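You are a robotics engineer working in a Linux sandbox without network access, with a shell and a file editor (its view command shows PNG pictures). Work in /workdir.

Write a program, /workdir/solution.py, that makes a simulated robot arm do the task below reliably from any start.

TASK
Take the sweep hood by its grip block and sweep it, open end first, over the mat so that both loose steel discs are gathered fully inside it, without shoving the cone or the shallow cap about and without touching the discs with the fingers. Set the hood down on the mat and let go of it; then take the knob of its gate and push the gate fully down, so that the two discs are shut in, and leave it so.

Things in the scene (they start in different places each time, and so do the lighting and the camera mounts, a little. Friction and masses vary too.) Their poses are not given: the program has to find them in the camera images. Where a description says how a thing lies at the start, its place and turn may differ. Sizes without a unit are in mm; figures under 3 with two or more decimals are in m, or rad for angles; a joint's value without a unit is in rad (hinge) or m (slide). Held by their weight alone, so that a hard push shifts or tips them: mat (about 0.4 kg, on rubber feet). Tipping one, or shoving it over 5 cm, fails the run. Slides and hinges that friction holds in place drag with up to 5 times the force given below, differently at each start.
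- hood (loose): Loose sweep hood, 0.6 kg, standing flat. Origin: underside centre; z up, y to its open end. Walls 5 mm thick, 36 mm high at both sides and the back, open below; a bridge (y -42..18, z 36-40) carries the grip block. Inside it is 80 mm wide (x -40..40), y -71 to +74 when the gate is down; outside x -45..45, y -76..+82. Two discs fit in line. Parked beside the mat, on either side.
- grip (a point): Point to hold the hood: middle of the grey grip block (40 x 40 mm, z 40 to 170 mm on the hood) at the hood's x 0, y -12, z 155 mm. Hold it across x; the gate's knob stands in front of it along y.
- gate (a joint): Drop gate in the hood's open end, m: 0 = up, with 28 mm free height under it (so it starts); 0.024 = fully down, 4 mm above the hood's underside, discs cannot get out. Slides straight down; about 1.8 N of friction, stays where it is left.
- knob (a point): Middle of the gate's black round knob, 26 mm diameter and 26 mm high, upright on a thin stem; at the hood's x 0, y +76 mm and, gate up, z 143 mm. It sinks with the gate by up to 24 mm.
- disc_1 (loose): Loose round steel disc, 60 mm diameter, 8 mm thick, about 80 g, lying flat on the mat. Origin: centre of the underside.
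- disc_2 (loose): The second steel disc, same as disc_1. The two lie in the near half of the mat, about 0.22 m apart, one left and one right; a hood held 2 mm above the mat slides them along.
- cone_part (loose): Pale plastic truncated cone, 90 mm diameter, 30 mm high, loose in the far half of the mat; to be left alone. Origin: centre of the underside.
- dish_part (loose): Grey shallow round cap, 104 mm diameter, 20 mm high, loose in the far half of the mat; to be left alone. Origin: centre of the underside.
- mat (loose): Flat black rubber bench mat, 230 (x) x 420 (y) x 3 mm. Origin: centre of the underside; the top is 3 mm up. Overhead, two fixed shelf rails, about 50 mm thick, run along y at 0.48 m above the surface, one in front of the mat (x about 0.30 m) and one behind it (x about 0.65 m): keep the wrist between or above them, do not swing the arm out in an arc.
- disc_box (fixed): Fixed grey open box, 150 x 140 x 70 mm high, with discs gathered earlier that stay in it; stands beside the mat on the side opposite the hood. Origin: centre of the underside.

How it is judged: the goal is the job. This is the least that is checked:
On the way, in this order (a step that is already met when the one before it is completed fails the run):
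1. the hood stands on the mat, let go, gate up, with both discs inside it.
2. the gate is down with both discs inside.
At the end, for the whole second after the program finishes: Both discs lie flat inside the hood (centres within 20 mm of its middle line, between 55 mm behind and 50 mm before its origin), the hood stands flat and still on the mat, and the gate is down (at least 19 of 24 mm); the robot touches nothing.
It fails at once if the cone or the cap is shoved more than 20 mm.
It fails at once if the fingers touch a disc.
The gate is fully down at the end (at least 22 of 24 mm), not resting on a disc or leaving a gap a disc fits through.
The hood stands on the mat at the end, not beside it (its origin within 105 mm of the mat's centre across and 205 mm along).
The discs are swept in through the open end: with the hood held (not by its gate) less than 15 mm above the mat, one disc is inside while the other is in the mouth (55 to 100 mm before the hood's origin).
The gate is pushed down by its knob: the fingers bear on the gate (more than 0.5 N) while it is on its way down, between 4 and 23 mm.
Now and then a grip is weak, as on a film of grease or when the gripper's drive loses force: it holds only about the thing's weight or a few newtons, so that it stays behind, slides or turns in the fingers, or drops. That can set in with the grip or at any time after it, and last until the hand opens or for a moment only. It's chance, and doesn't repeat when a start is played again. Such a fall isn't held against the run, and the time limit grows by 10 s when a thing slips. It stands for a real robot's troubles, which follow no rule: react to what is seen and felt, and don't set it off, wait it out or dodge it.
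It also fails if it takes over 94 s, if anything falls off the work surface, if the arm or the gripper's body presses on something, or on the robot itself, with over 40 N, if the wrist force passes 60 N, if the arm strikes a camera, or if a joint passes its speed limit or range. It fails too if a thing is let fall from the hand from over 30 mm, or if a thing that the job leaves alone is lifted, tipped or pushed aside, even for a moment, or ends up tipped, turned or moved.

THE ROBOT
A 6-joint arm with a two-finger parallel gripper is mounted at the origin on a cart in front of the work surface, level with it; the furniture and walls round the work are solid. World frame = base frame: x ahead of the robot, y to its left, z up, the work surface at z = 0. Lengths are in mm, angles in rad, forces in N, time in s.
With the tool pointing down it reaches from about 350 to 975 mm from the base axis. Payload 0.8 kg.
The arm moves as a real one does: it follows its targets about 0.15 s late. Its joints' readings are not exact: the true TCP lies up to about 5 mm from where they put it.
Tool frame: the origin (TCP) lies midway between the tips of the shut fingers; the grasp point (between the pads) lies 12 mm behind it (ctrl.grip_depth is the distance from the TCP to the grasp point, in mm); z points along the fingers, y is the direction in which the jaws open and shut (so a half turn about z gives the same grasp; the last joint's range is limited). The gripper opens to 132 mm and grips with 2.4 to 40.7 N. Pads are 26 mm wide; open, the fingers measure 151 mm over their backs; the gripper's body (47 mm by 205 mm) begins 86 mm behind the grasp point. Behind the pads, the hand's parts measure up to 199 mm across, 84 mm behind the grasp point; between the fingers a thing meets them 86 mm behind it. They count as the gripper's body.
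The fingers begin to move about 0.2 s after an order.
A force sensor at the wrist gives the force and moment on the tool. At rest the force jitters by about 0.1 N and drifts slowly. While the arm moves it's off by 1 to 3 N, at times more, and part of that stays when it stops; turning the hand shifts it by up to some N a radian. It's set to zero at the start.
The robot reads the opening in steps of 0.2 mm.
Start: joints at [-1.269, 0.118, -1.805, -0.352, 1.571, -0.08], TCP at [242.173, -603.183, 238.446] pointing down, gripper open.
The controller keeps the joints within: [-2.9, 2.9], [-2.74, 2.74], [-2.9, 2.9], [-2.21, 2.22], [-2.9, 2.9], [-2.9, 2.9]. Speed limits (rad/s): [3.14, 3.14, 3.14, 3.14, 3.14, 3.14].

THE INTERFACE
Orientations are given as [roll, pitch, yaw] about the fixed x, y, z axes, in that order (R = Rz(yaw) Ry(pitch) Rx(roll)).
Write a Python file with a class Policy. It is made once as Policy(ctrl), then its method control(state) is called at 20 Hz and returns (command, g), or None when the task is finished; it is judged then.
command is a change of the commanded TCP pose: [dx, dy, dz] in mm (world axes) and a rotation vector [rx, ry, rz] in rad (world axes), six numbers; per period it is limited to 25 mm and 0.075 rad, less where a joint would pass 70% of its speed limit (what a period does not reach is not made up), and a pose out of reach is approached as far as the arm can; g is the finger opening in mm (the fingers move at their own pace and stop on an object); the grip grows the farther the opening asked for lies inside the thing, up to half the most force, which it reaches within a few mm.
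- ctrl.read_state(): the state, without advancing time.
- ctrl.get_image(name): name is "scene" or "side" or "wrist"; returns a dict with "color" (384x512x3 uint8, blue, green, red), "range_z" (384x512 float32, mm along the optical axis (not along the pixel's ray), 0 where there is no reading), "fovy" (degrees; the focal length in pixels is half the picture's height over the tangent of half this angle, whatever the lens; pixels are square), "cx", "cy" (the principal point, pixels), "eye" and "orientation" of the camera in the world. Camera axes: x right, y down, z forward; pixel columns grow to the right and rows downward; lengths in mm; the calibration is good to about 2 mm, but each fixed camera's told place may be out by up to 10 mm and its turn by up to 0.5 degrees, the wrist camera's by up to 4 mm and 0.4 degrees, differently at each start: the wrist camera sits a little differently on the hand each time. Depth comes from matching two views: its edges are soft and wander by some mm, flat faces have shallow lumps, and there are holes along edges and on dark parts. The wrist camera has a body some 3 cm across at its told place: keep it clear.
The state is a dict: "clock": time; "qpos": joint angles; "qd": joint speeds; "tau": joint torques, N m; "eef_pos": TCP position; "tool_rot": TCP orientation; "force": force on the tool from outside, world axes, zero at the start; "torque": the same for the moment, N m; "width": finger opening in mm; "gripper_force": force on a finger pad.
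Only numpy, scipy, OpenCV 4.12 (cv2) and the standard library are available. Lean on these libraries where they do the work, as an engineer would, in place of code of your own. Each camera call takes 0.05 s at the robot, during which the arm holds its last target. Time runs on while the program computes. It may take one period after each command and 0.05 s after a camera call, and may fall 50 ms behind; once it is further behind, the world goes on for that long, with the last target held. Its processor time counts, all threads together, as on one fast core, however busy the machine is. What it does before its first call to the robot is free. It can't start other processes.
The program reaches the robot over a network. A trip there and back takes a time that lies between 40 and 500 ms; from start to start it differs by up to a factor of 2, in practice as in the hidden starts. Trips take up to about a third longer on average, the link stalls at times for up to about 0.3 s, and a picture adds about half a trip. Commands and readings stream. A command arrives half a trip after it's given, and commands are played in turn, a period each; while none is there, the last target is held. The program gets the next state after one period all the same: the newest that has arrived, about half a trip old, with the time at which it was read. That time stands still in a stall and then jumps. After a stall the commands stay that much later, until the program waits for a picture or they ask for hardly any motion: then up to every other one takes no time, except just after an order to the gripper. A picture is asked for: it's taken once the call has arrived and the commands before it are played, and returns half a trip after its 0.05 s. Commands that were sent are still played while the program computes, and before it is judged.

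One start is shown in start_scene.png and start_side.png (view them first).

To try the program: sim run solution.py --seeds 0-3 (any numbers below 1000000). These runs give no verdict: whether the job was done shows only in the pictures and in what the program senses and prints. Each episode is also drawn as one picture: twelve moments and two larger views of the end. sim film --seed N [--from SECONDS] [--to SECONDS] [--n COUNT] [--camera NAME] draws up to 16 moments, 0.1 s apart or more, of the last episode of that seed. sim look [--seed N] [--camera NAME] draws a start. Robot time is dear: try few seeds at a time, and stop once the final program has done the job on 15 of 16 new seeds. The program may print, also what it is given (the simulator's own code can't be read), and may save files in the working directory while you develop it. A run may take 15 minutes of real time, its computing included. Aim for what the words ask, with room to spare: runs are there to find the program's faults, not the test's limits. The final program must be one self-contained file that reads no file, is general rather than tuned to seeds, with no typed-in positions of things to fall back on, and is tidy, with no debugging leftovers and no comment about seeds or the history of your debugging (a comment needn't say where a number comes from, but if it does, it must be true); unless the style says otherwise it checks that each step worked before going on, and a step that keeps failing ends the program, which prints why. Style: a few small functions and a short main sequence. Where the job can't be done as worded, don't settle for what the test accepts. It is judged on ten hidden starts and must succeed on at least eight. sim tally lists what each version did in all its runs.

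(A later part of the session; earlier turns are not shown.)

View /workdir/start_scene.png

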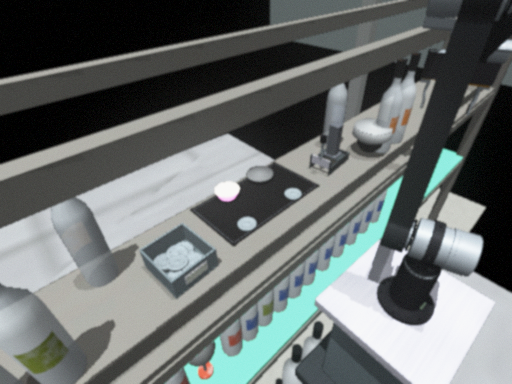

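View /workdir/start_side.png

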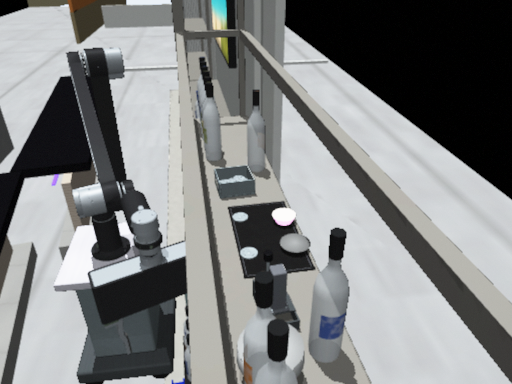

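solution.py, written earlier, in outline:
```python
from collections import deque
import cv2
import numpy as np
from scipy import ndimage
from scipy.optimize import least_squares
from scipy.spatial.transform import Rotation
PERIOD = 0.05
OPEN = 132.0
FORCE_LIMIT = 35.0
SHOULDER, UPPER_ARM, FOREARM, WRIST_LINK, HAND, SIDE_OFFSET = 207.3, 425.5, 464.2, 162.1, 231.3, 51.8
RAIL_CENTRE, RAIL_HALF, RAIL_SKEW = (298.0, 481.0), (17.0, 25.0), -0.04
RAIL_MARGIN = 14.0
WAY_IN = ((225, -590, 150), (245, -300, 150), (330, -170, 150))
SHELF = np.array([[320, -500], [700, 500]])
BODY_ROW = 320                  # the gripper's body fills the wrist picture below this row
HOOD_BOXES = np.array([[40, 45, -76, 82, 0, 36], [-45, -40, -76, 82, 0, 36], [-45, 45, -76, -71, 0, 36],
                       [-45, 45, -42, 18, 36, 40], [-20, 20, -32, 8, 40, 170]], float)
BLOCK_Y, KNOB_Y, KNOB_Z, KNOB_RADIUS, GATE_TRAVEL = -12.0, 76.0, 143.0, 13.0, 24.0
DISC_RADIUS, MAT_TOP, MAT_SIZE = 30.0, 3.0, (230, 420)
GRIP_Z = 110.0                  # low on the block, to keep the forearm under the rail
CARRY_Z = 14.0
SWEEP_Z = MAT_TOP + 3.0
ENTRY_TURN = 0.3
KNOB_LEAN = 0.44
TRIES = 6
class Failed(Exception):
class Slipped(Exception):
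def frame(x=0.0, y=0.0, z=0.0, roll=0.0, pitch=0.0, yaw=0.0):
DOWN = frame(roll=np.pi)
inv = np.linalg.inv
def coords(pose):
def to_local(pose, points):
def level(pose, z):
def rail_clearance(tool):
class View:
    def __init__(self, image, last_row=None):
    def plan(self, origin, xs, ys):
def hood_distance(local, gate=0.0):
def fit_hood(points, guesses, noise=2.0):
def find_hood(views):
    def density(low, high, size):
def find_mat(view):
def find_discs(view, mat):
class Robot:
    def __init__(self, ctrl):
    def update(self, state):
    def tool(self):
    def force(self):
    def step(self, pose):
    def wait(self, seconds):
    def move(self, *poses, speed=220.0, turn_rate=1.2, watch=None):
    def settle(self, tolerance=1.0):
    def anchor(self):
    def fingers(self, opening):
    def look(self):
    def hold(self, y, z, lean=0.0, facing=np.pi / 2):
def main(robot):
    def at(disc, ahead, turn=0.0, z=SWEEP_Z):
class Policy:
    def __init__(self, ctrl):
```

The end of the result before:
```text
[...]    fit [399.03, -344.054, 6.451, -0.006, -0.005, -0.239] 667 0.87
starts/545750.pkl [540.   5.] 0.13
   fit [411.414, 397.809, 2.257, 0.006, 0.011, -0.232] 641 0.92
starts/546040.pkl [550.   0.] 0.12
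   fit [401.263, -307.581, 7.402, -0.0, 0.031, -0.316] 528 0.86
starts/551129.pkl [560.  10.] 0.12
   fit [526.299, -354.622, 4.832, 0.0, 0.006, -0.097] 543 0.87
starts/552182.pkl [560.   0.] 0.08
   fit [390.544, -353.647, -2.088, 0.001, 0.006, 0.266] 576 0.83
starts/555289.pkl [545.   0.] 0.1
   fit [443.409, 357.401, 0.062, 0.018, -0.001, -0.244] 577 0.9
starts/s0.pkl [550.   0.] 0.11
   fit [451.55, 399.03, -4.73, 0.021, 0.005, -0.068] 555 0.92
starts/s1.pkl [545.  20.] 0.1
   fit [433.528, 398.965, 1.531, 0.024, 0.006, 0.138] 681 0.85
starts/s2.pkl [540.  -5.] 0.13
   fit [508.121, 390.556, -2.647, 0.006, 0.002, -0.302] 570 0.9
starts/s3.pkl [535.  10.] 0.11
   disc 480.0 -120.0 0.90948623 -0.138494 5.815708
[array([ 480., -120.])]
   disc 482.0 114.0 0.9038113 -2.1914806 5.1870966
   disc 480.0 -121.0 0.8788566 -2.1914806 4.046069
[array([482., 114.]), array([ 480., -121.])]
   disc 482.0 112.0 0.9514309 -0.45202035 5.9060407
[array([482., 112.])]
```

```bash
cd /workdir; cat solution.py wrap.txt > dev.py; sim run dev.py --seeds 4; sim run dev.py --seeds 11
```

```text
seed 4: ran (52.51 s, 0.24 s of it while the program computed)
  peaks (forces smoothed over 0.04 s; joint_speed as a share of its limit): {'wrist_N': 15.07, 'joint_speed': 0.55}
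  printed:
       fit [411.414, 397.809, 2.257, 0.006, 0.011, -0.232] 641 0.92
       disc 495.0 -125.0 0.89836663 -3.9436865 2.2488887
       disc 499.0 138.0 0.84845734 -3.9436865 3.0865717
    38.82520071804143 6.4083
       fit [413.14, 395.209, -2.966, -0.002, 0.01, -0.225] 622 0.79
    [ 2.11624121  0.81410385 -0.14969333] 12.3
       fit [412.572, 394.873, -5.086, -0.006, 0.011, -0.23] 514 0.79
    [-1.002e+00 -2.090e-01 -5.049e+00 -6.000e-03  1.100e-02 -3.000e-03] [2.02083048 0.79407115 0.24938326]
       fit [411.733, 393.649, 10.784, -0.011, 0.019, -0.226] 527 0.79
    [-1.041e+00 -8.450e-01 -2.838e+00 -1.000e-02  1.800e-02  1.000e-03] [ 2.12213975  0.57360828 -6.17554765]
       fit [462.14, 255.659, 4.139, -0.008, 0.007, -2.845] 538 0.78
    [ 3.300e-01  5.050e-01 -1.907e+00 -7.000e-03  7.000e-03 -1.000e-03] [-0.15576924  0.15322434 -6.01077229] 21.6333
       fit [494.333, -2.131, 3.749, -0.006, 0.014, 3.146] 508 0.76
    [ 0.61   0.591 -2.208 -0.006  0.014  0.006] [-0.22444268  0.82070148 -6.06015956] 26.675
       fit [494.856, -113.558, 3.676, -0.009, 0.015, 3.14] 520 0.75
    [ 0.068  0.463 -2.168 -0.008  0.015 -0.   ] [-0.25200705  1.41352503 -6.26161832] 29.5583
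    104.4 [-0.4  1.5 -6.4]
    104.1 [-0.2  1.5 -6.2]
    103.6 [-0.4  1.7 -6.2]
    103.2 [-0.4  1.8 -6.1]
    102.9 [-0.4  1.7 -6. ]
    102.5 [-0.7  2.  -3. ]
    102.3 [-1.8  3.2  3.6]
       fit [495.677, -115.797, -2.531, -0.011, -0.004, 3.143] 532 0.77
       fit [495.31, -128.829, 8.335, 0.096, 0.004, -3.126] 541 0.65
    119.1 [0.2 0.1 2.7]
    117.2 [ 2.5 -0.9  2.8]
    115.8 [ 2.8 -1.   2.5]
    114.3 [ 3.1 -1.   2.4]
    113.4 [ 2.7 -0.8  2.4]
    112.4 [ 2.4 -0.7  2.6]
    111.7 [ 2.2 -1.1  2.6]
    111.6 [-0.8  0.7  6. ]
    111.5 [-2.7  2.   8.3]
    111.6 [-4.4  2.7 10.3]
    111.6 [-5.6  3.  11.7]
    111.6 [-6.3  3.3 12.9]
    /workdir/logs/546040.pkl min rail gap 4 at 4.9
seed 4 drawn, picture: /workdir/pics/film_22_4.png
1 run
seed 11: ran (47.58 s, 0.23 s of it while the program computed)
  peaks (forces smoothed over 0.04 s; joint_speed as a share of its limit): {'wrist_N': 9.16, 'joint_speed': 0.33}
  printed:
       fit [399.03, -344.054, 6.451, -0.006, -0.005, -0.239] 667 0.87
       disc 475.0 -100.0 0.8334846 -1.7123668 4.035337
       disc 478.0 103.0 0.82758623 -1.7123668 5.4334297
    77.92922287380605 6.8
       fit [401.315, -341.834, -0.778, 0.013, -0.001, -0.262] 644 0.82
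    [ 0.59579305  1.10163024 -0.00228673] 10.8667
       fit [401.983, -342.855, -0.729, 0.012, 0.002, -0.257] 552 0.79
    [ 2.371  0.856 -0.338  0.017 -0.003  0.006] [0.58867425 1.16444957 0.20634268]
       fit [402.945, -341.436, 11.922, 0.013, -0.004, -0.254] 540 0.81
    [ 2.433  0.29  -1.191  0.012 -0.006  0.008] [ 0.58158164  1.0311806  -5.9808967 ]
       fit [437.947, -218.713, 3.876, 0.009, -0.006, -0.299] 551 0.8
    [-2.580e-01 -3.450e-01 -2.032e+00  9.000e-03 -6.000e-03  1.000e-03] [ 0.53208885  1.08907899 -6.17502985] 16.8167
       fit [477.704, -20.697, 4.128, 0.013, -0.001, 0.007] 521 0.79
    [-0.353  0.037 -1.82   0.011 -0.     0.008] [ 0.34131487  1.07789725 -5.85110085] 20.9667
       fit [477.316, 89.774, 4.248, 0.01, -0.003, 0.002] 531 0.8
    [-0.624 -0.457 -1.589  0.01  -0.003  0.004] [ 0.47284642  0.4934221  -6.16592739] 23.75
    104.5 [ 0.3  0.4 -6.3]
    104.1 [ 0.1  0.4 -5.8]
    103.7 [ 0.2  0.3 -5.9]
    103.4 [ 0.2  0.3 -5.8]
    102.9 [ 0.2  0.2 -5.8]
    102.0 [ 0.5  0.7 -3.6]
    101.8 [-0.8  0.3  2.1]
    101.7 [-2.7 -0.3  6.9]
       fit [479.999, 91.701, -1.523, 0.0, 0.001, 0.004] 540 0.73
       fit [479.266, 136.839, 3.895, 0.315, 0.002, 0.008] 597 0.76
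    117.4 [0.3 0.5 0.2]
    116.5 [0.4 0.5 0.2]
    115.4 [0.3 0.5 0.1]
    114.4 [0.3 0.5 0.3]
    113.6 [0.3 0.5 0.4]
    112.3 [0.3 0.5 0.3]
    111.4 [0.3 0.6 0.1]
    110.4 [0.4 0.5 0.2]
    109.4 [0.4 0.4 0.2]
    108.5 [0.3 0.6 0.2]
    107.2 [0.3 0.4 0.3]
    106.6 [0.3 0.4 0.3]
    /workdir/logs/545750.pkl min rail gap 5 at 5.5
seed 11 drawn, picture: /workdir/pics/film_23_11.png
1 run
```

```bash
cd /workdir; cat > show.py <<'E'
import sys,pickle,cv2,numpy as np
log,ims=pickle.load(open(f'logs/{sys.argv[1]}.pkl','rb'))
I=[i['color'].copy() for i in ims if i['name']=='wrist']
for k,(a,i) in enumerate(zip(I,[i for i in ims if i['name']=='wrist'])): cv2.putText(a,'%d t=%.1f'%(k,i['st']['clock']),(5,370),0,.7,(0,255,255),2)
while len(I)%4:I.append(I[0]*0)
cv2.imwrite('a.png',np.vstack([np.hstack(I[k:k+4]) for k in range(0,len(I),4)]))
E
python3 show.py 546040
```

View /workdir/a.png

View /workdir/pics/film_22_4.png

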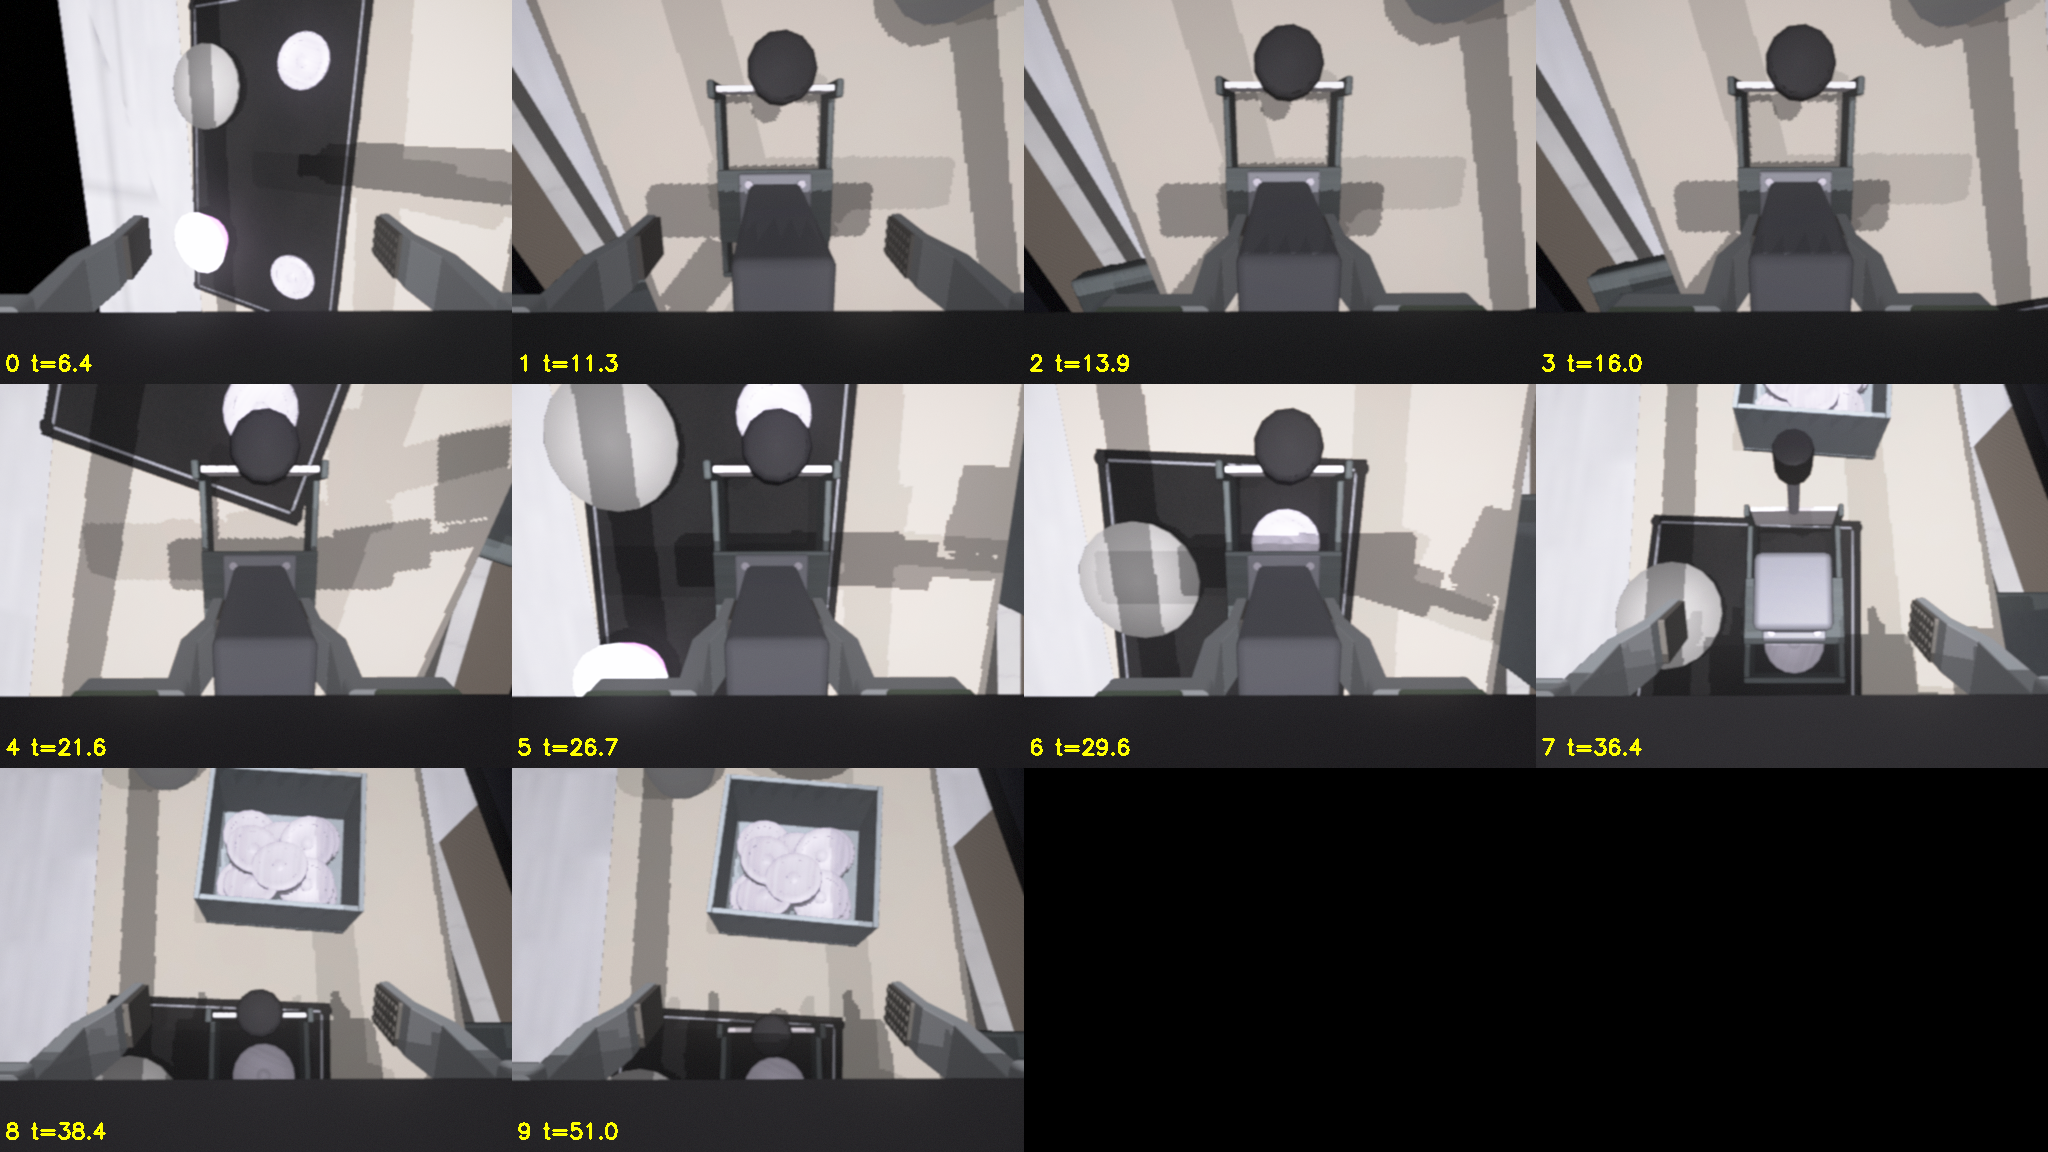

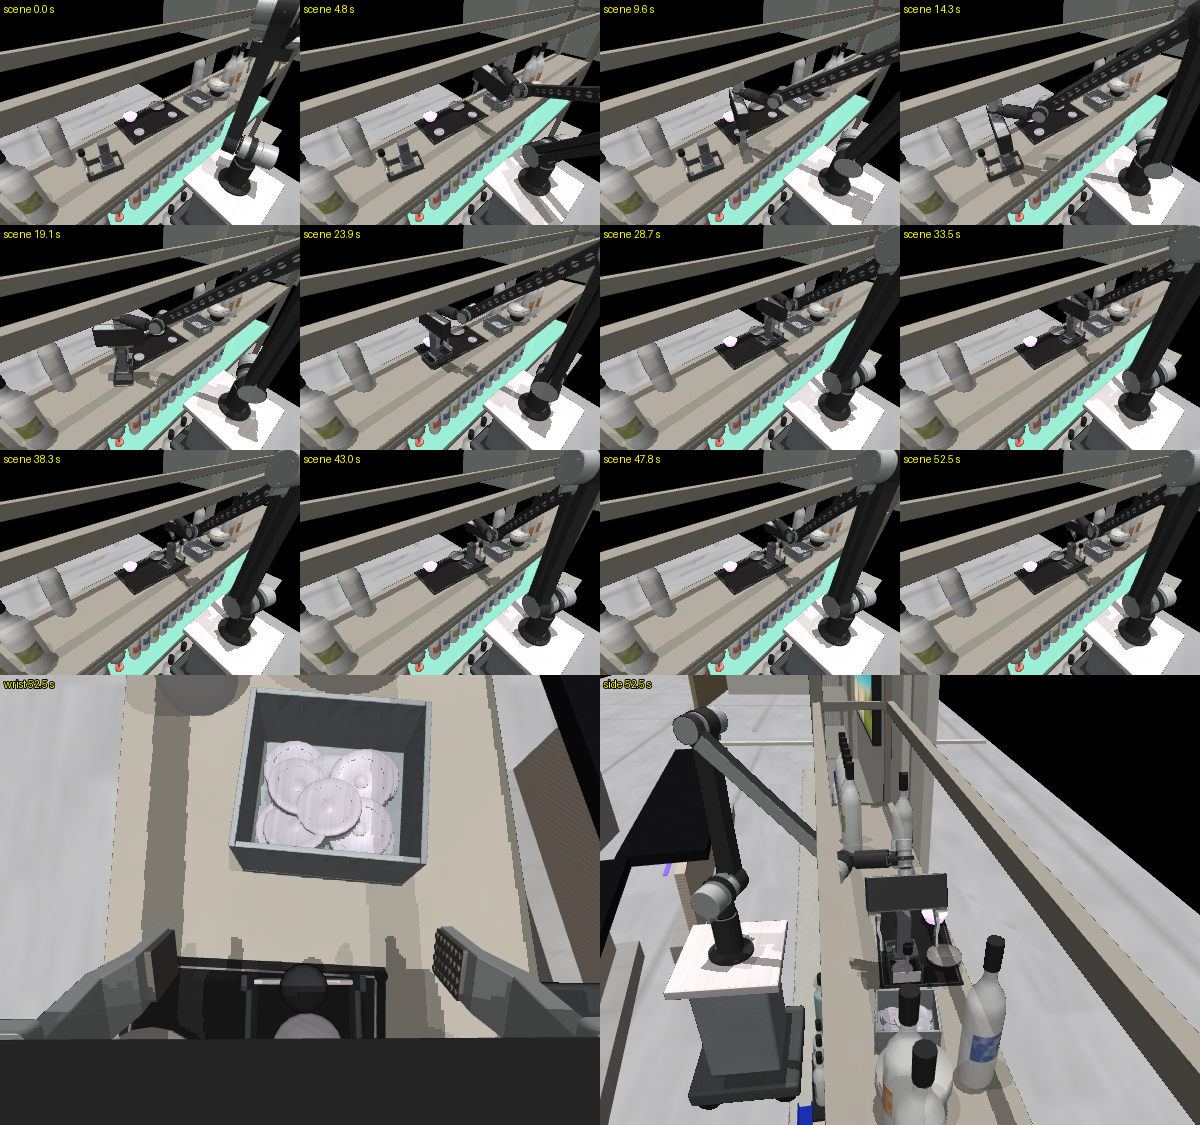

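```bash
cd /workdir; cat > t6.py <<'E'
from solution import *; import pickle
def plot(series,W=1800,H=260,t1=53):
    out=[]
    for name,t,ys,(lo,hi) in series:
        a=np.full((H,W,3),255,np.uint8)
        for g in np.linspace(lo,hi,7): y=int((hi-g)/(hi-lo)*(H-1));cv2.line(a,(0,y),(W,y),(220,220,220));cv2.putText(a,'%.2f'%g,(0,y+10),0,.4,(0,0,0))
        for g in range(0,int(t1),5): cv2.line(a,(int(g/t1*W),0),(int(g/t1*W),H),(220,220,220));cv2.putText(a,str(g),(int(g/t1*W),H-3),0,.4,(0,0,0))
        for y,c in zip(np.atleast_2d(ys),((0,0,255),(0,160,0),(255,0,0))): cv2.polylines(a,[np.c_[t/t1*W,(hi-y)/(hi-lo)*H].astype(np.int32)],False,c)
        cv2.putText(a,name,(60,15),0,.5,(0,0,0));out.append(a)
    return np.vstack(out)
def trace(n):
    log,ims=pickle.load(open(f'logs/{n}.pkl','rb'));g=lambda k:np.array([l[0][k] for l in log]);t=g('clock')
    return plot([('force',t,g('force').T,(-9,18)),('torque',t,g('torque').T,(-.6,.6)),('w,gf,z',t,[g('width'),g('gripper_force'),g('eef_pos')[:,2]],(0,180))],t1=t[-1]+1)
if __name__=='__main__':
  cv2.imwrite('b.png',np.vstack([trace(546040),trace(545750)]))
  R=[]
  for n,g in((546040,{1:(413.14,395.2,-3,0,0,-.225),7:(495.7,-115.8,-2.5,0,0,3.143),8:(495.7,-115.8,-2.5,0,0,3.143),9:(495.7,-115.8,-2.5,0,0,3.143)}),):
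    log,ims=pickle.load(open(f'logs/{n}.pkl','rb'))
    for k,h in g.items():
        l=to_local(frame(*h),View(ims[k+2],305).points);l=l[(abs(l[:,0])<52)&(abs(l[:,1])<110)&(l[:,2]<190)&(l[:,2]>-10)]
        a=np.full((420,460,3),255,np.uint8);b=a.copy()
        for q in range(-100,200,20):
            for im in(a,b): cv2.line(im,(0,400-2*q),(460,400-2*q),(220,220,220));cv2.line(im,(230+2*q,0),(230+2*q,420),(220,220,220));cv2.putText(im,str(q),(0,400-2*q),0,.35,0);cv2.putText(im,str(q),(230+2*q,10),0,.35,0)
        a[(399-2*l[:,2]).astype(int),(230+2*l[:,1]).astype(int)]=0;b[(399-2*l[:,2]).astype(int),(230+2*l[:,0]).astype(int)]=0
        R.append(np.vstack([a,b]))
  cv2.imwrite('a.png',np.hstack(R))
E
python3 t6.py
```

View /workdir/a.png

View /workdir/b.png

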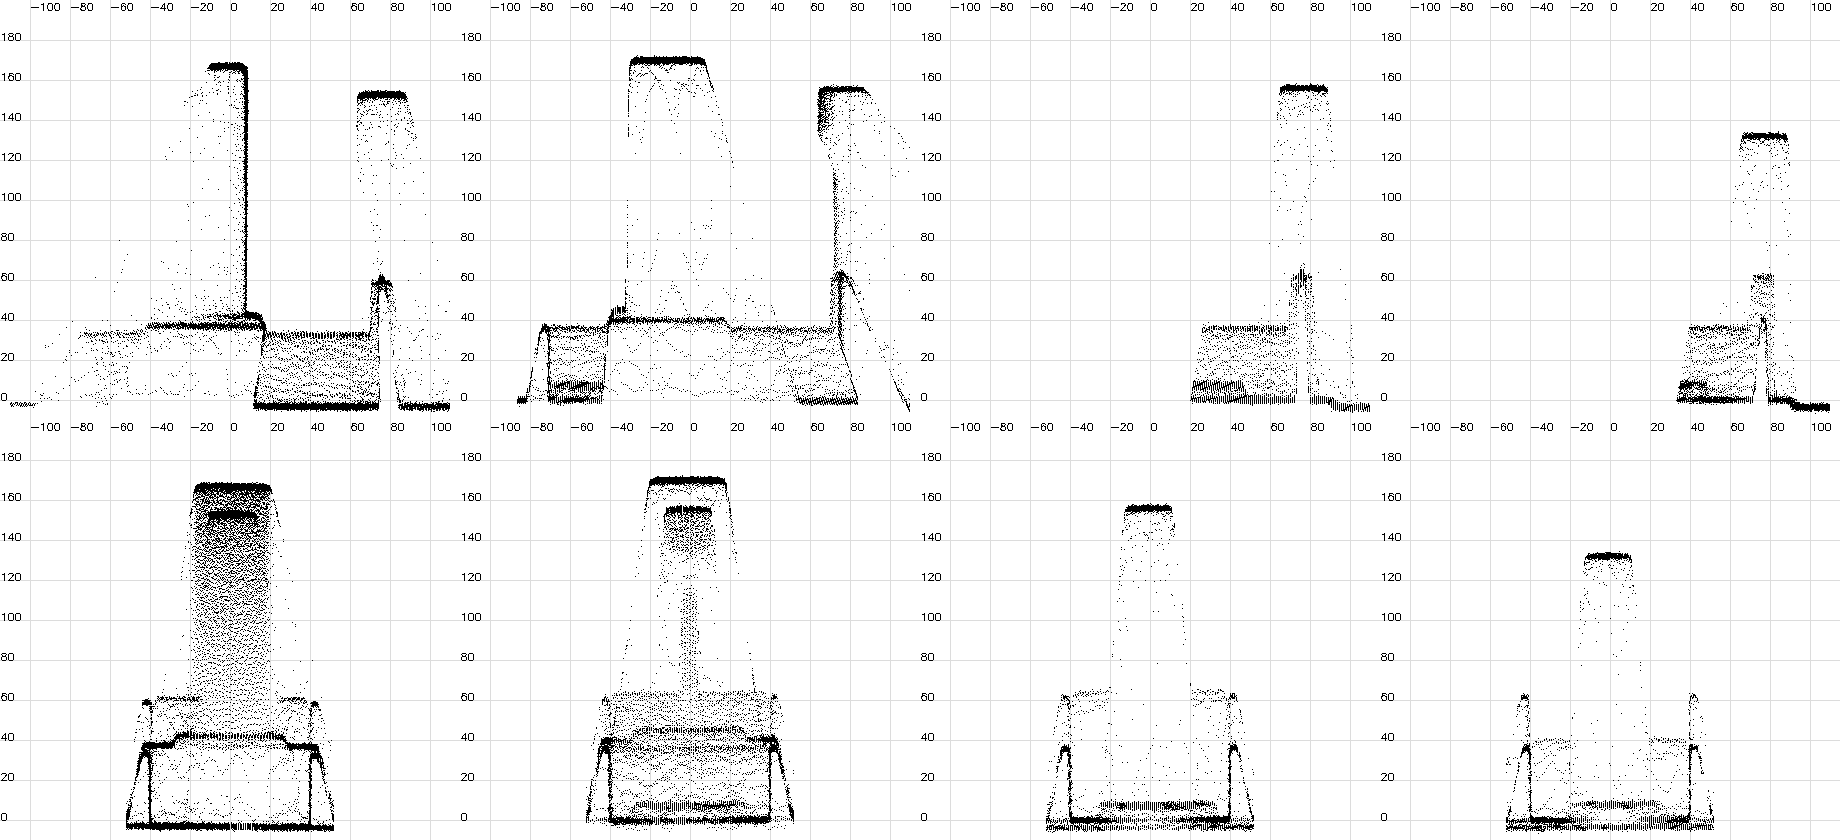

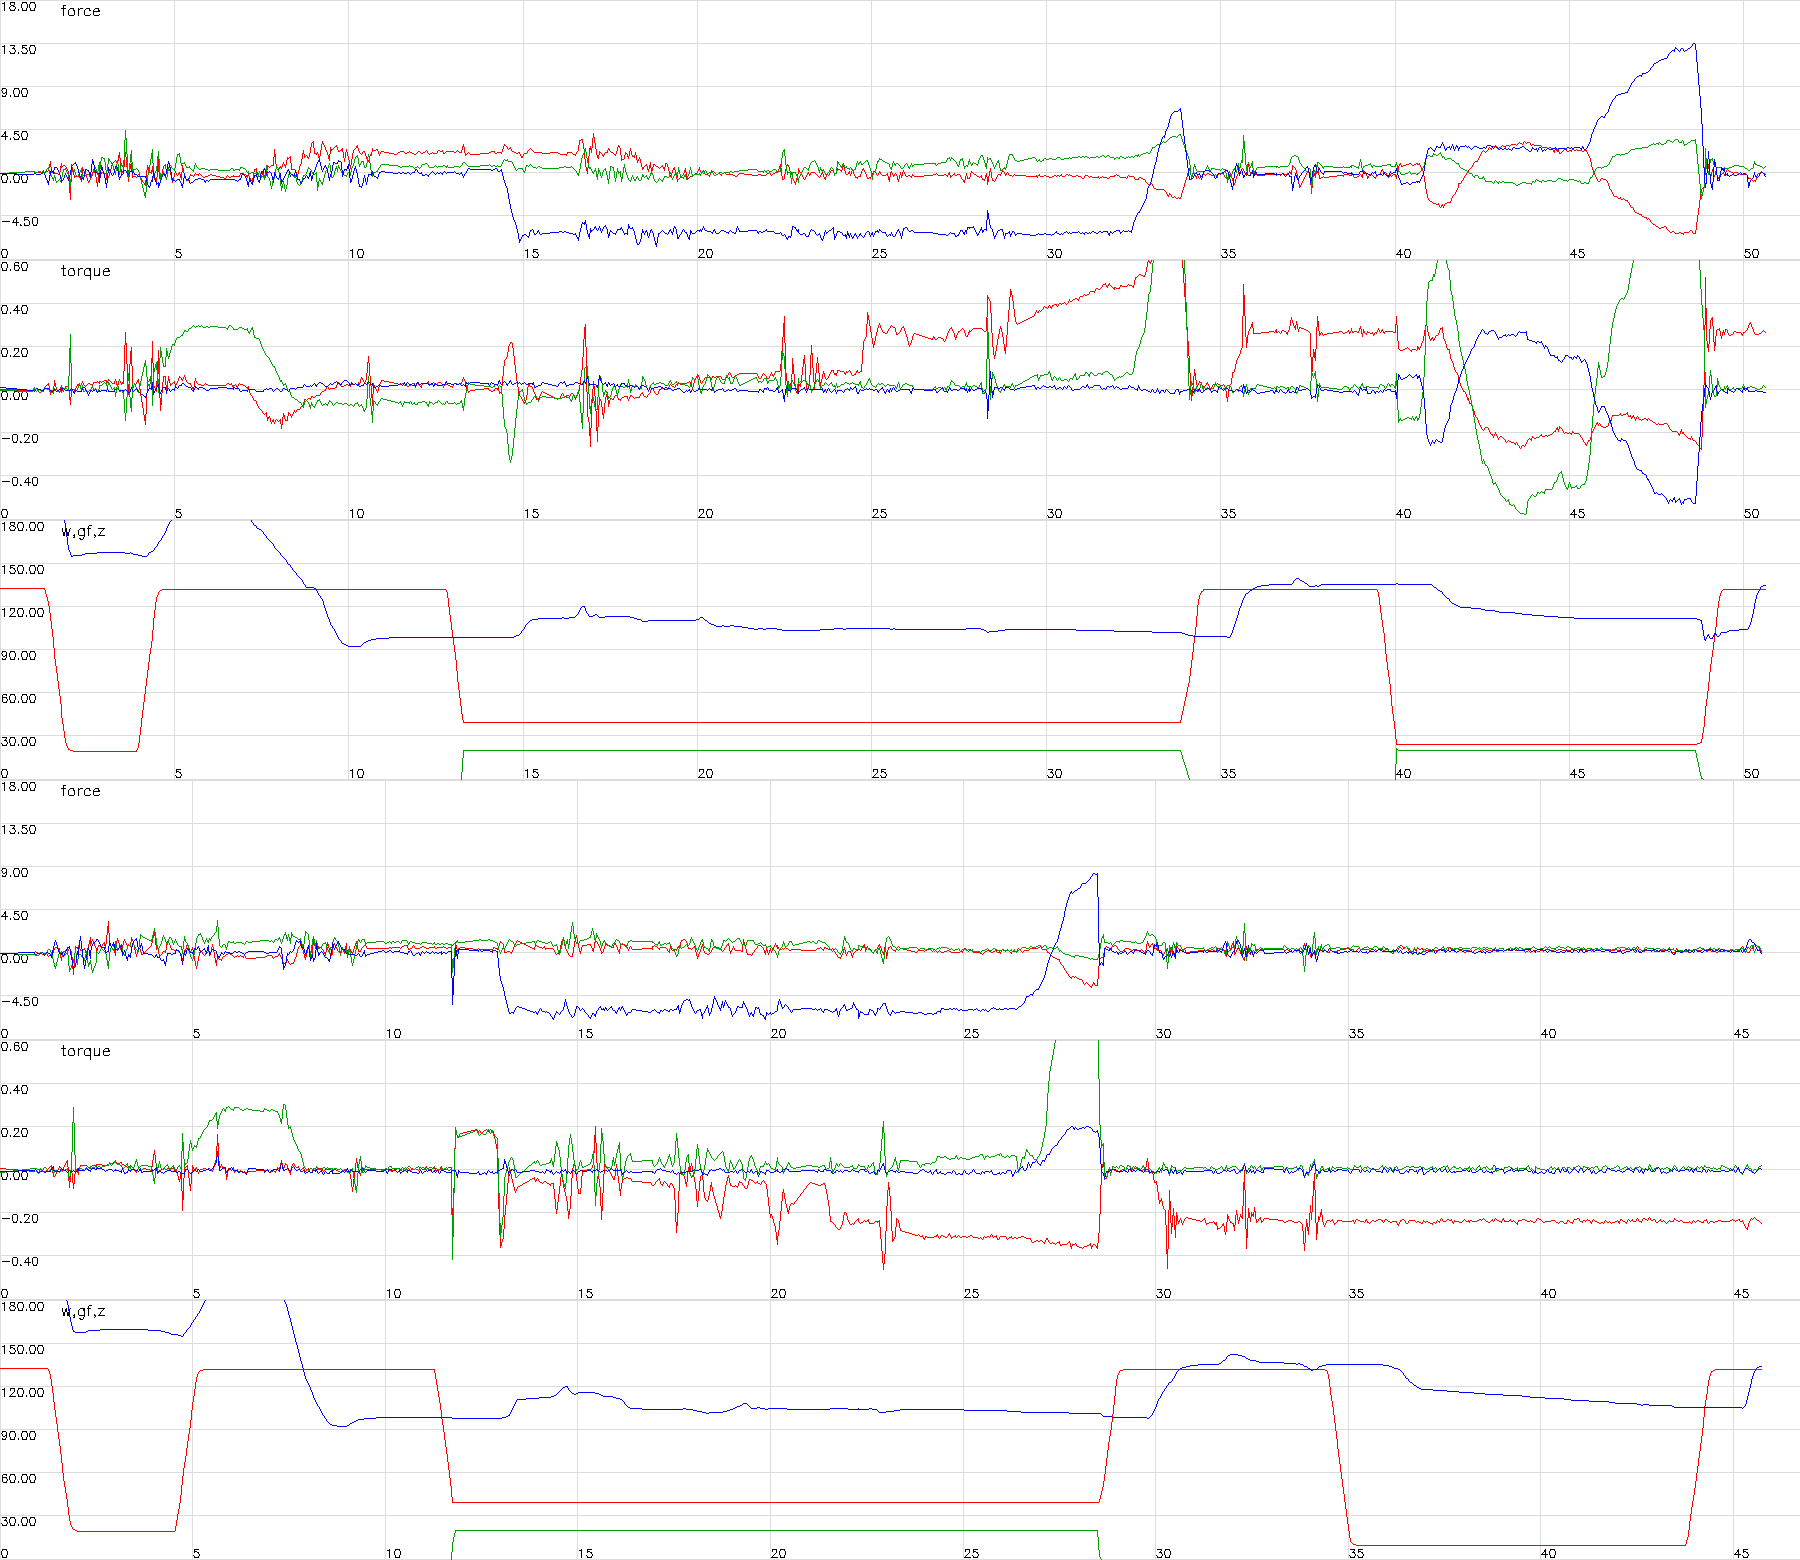

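```bash
cd /workdir; cat > t7.py <<'E'
from t6 import *
import sys
def tr(n,a,b):
    log,ims=pickle.load(open(f'logs/{n}.pkl','rb'));log=[l for l in log if a<l[0]['clock']<b]
    g=lambda k:np.array([l[0][k] for l in log]);t=g('clock')-a
    C=np.array([coords(frame(*l[0]['eef_pos'],*l[0]['tool_rot'])@DOWN) for l in log])
    T=np.array([l[1][2,3] for l in log])
    return plot([('z',t,[C[:,2],T],(96,120)),('tilt',t,C[:,3:5].T,(-.03,.03)),('qd234',t,g('qd')[:,1:4].T,(-.3,.3))],t1=b-a,H=220)
cv2.imwrite('b.png',np.vstack([tr(546040,13,33),tr(545750,10,30)]))
E
python3 t7.py
```

View /workdir/b.png

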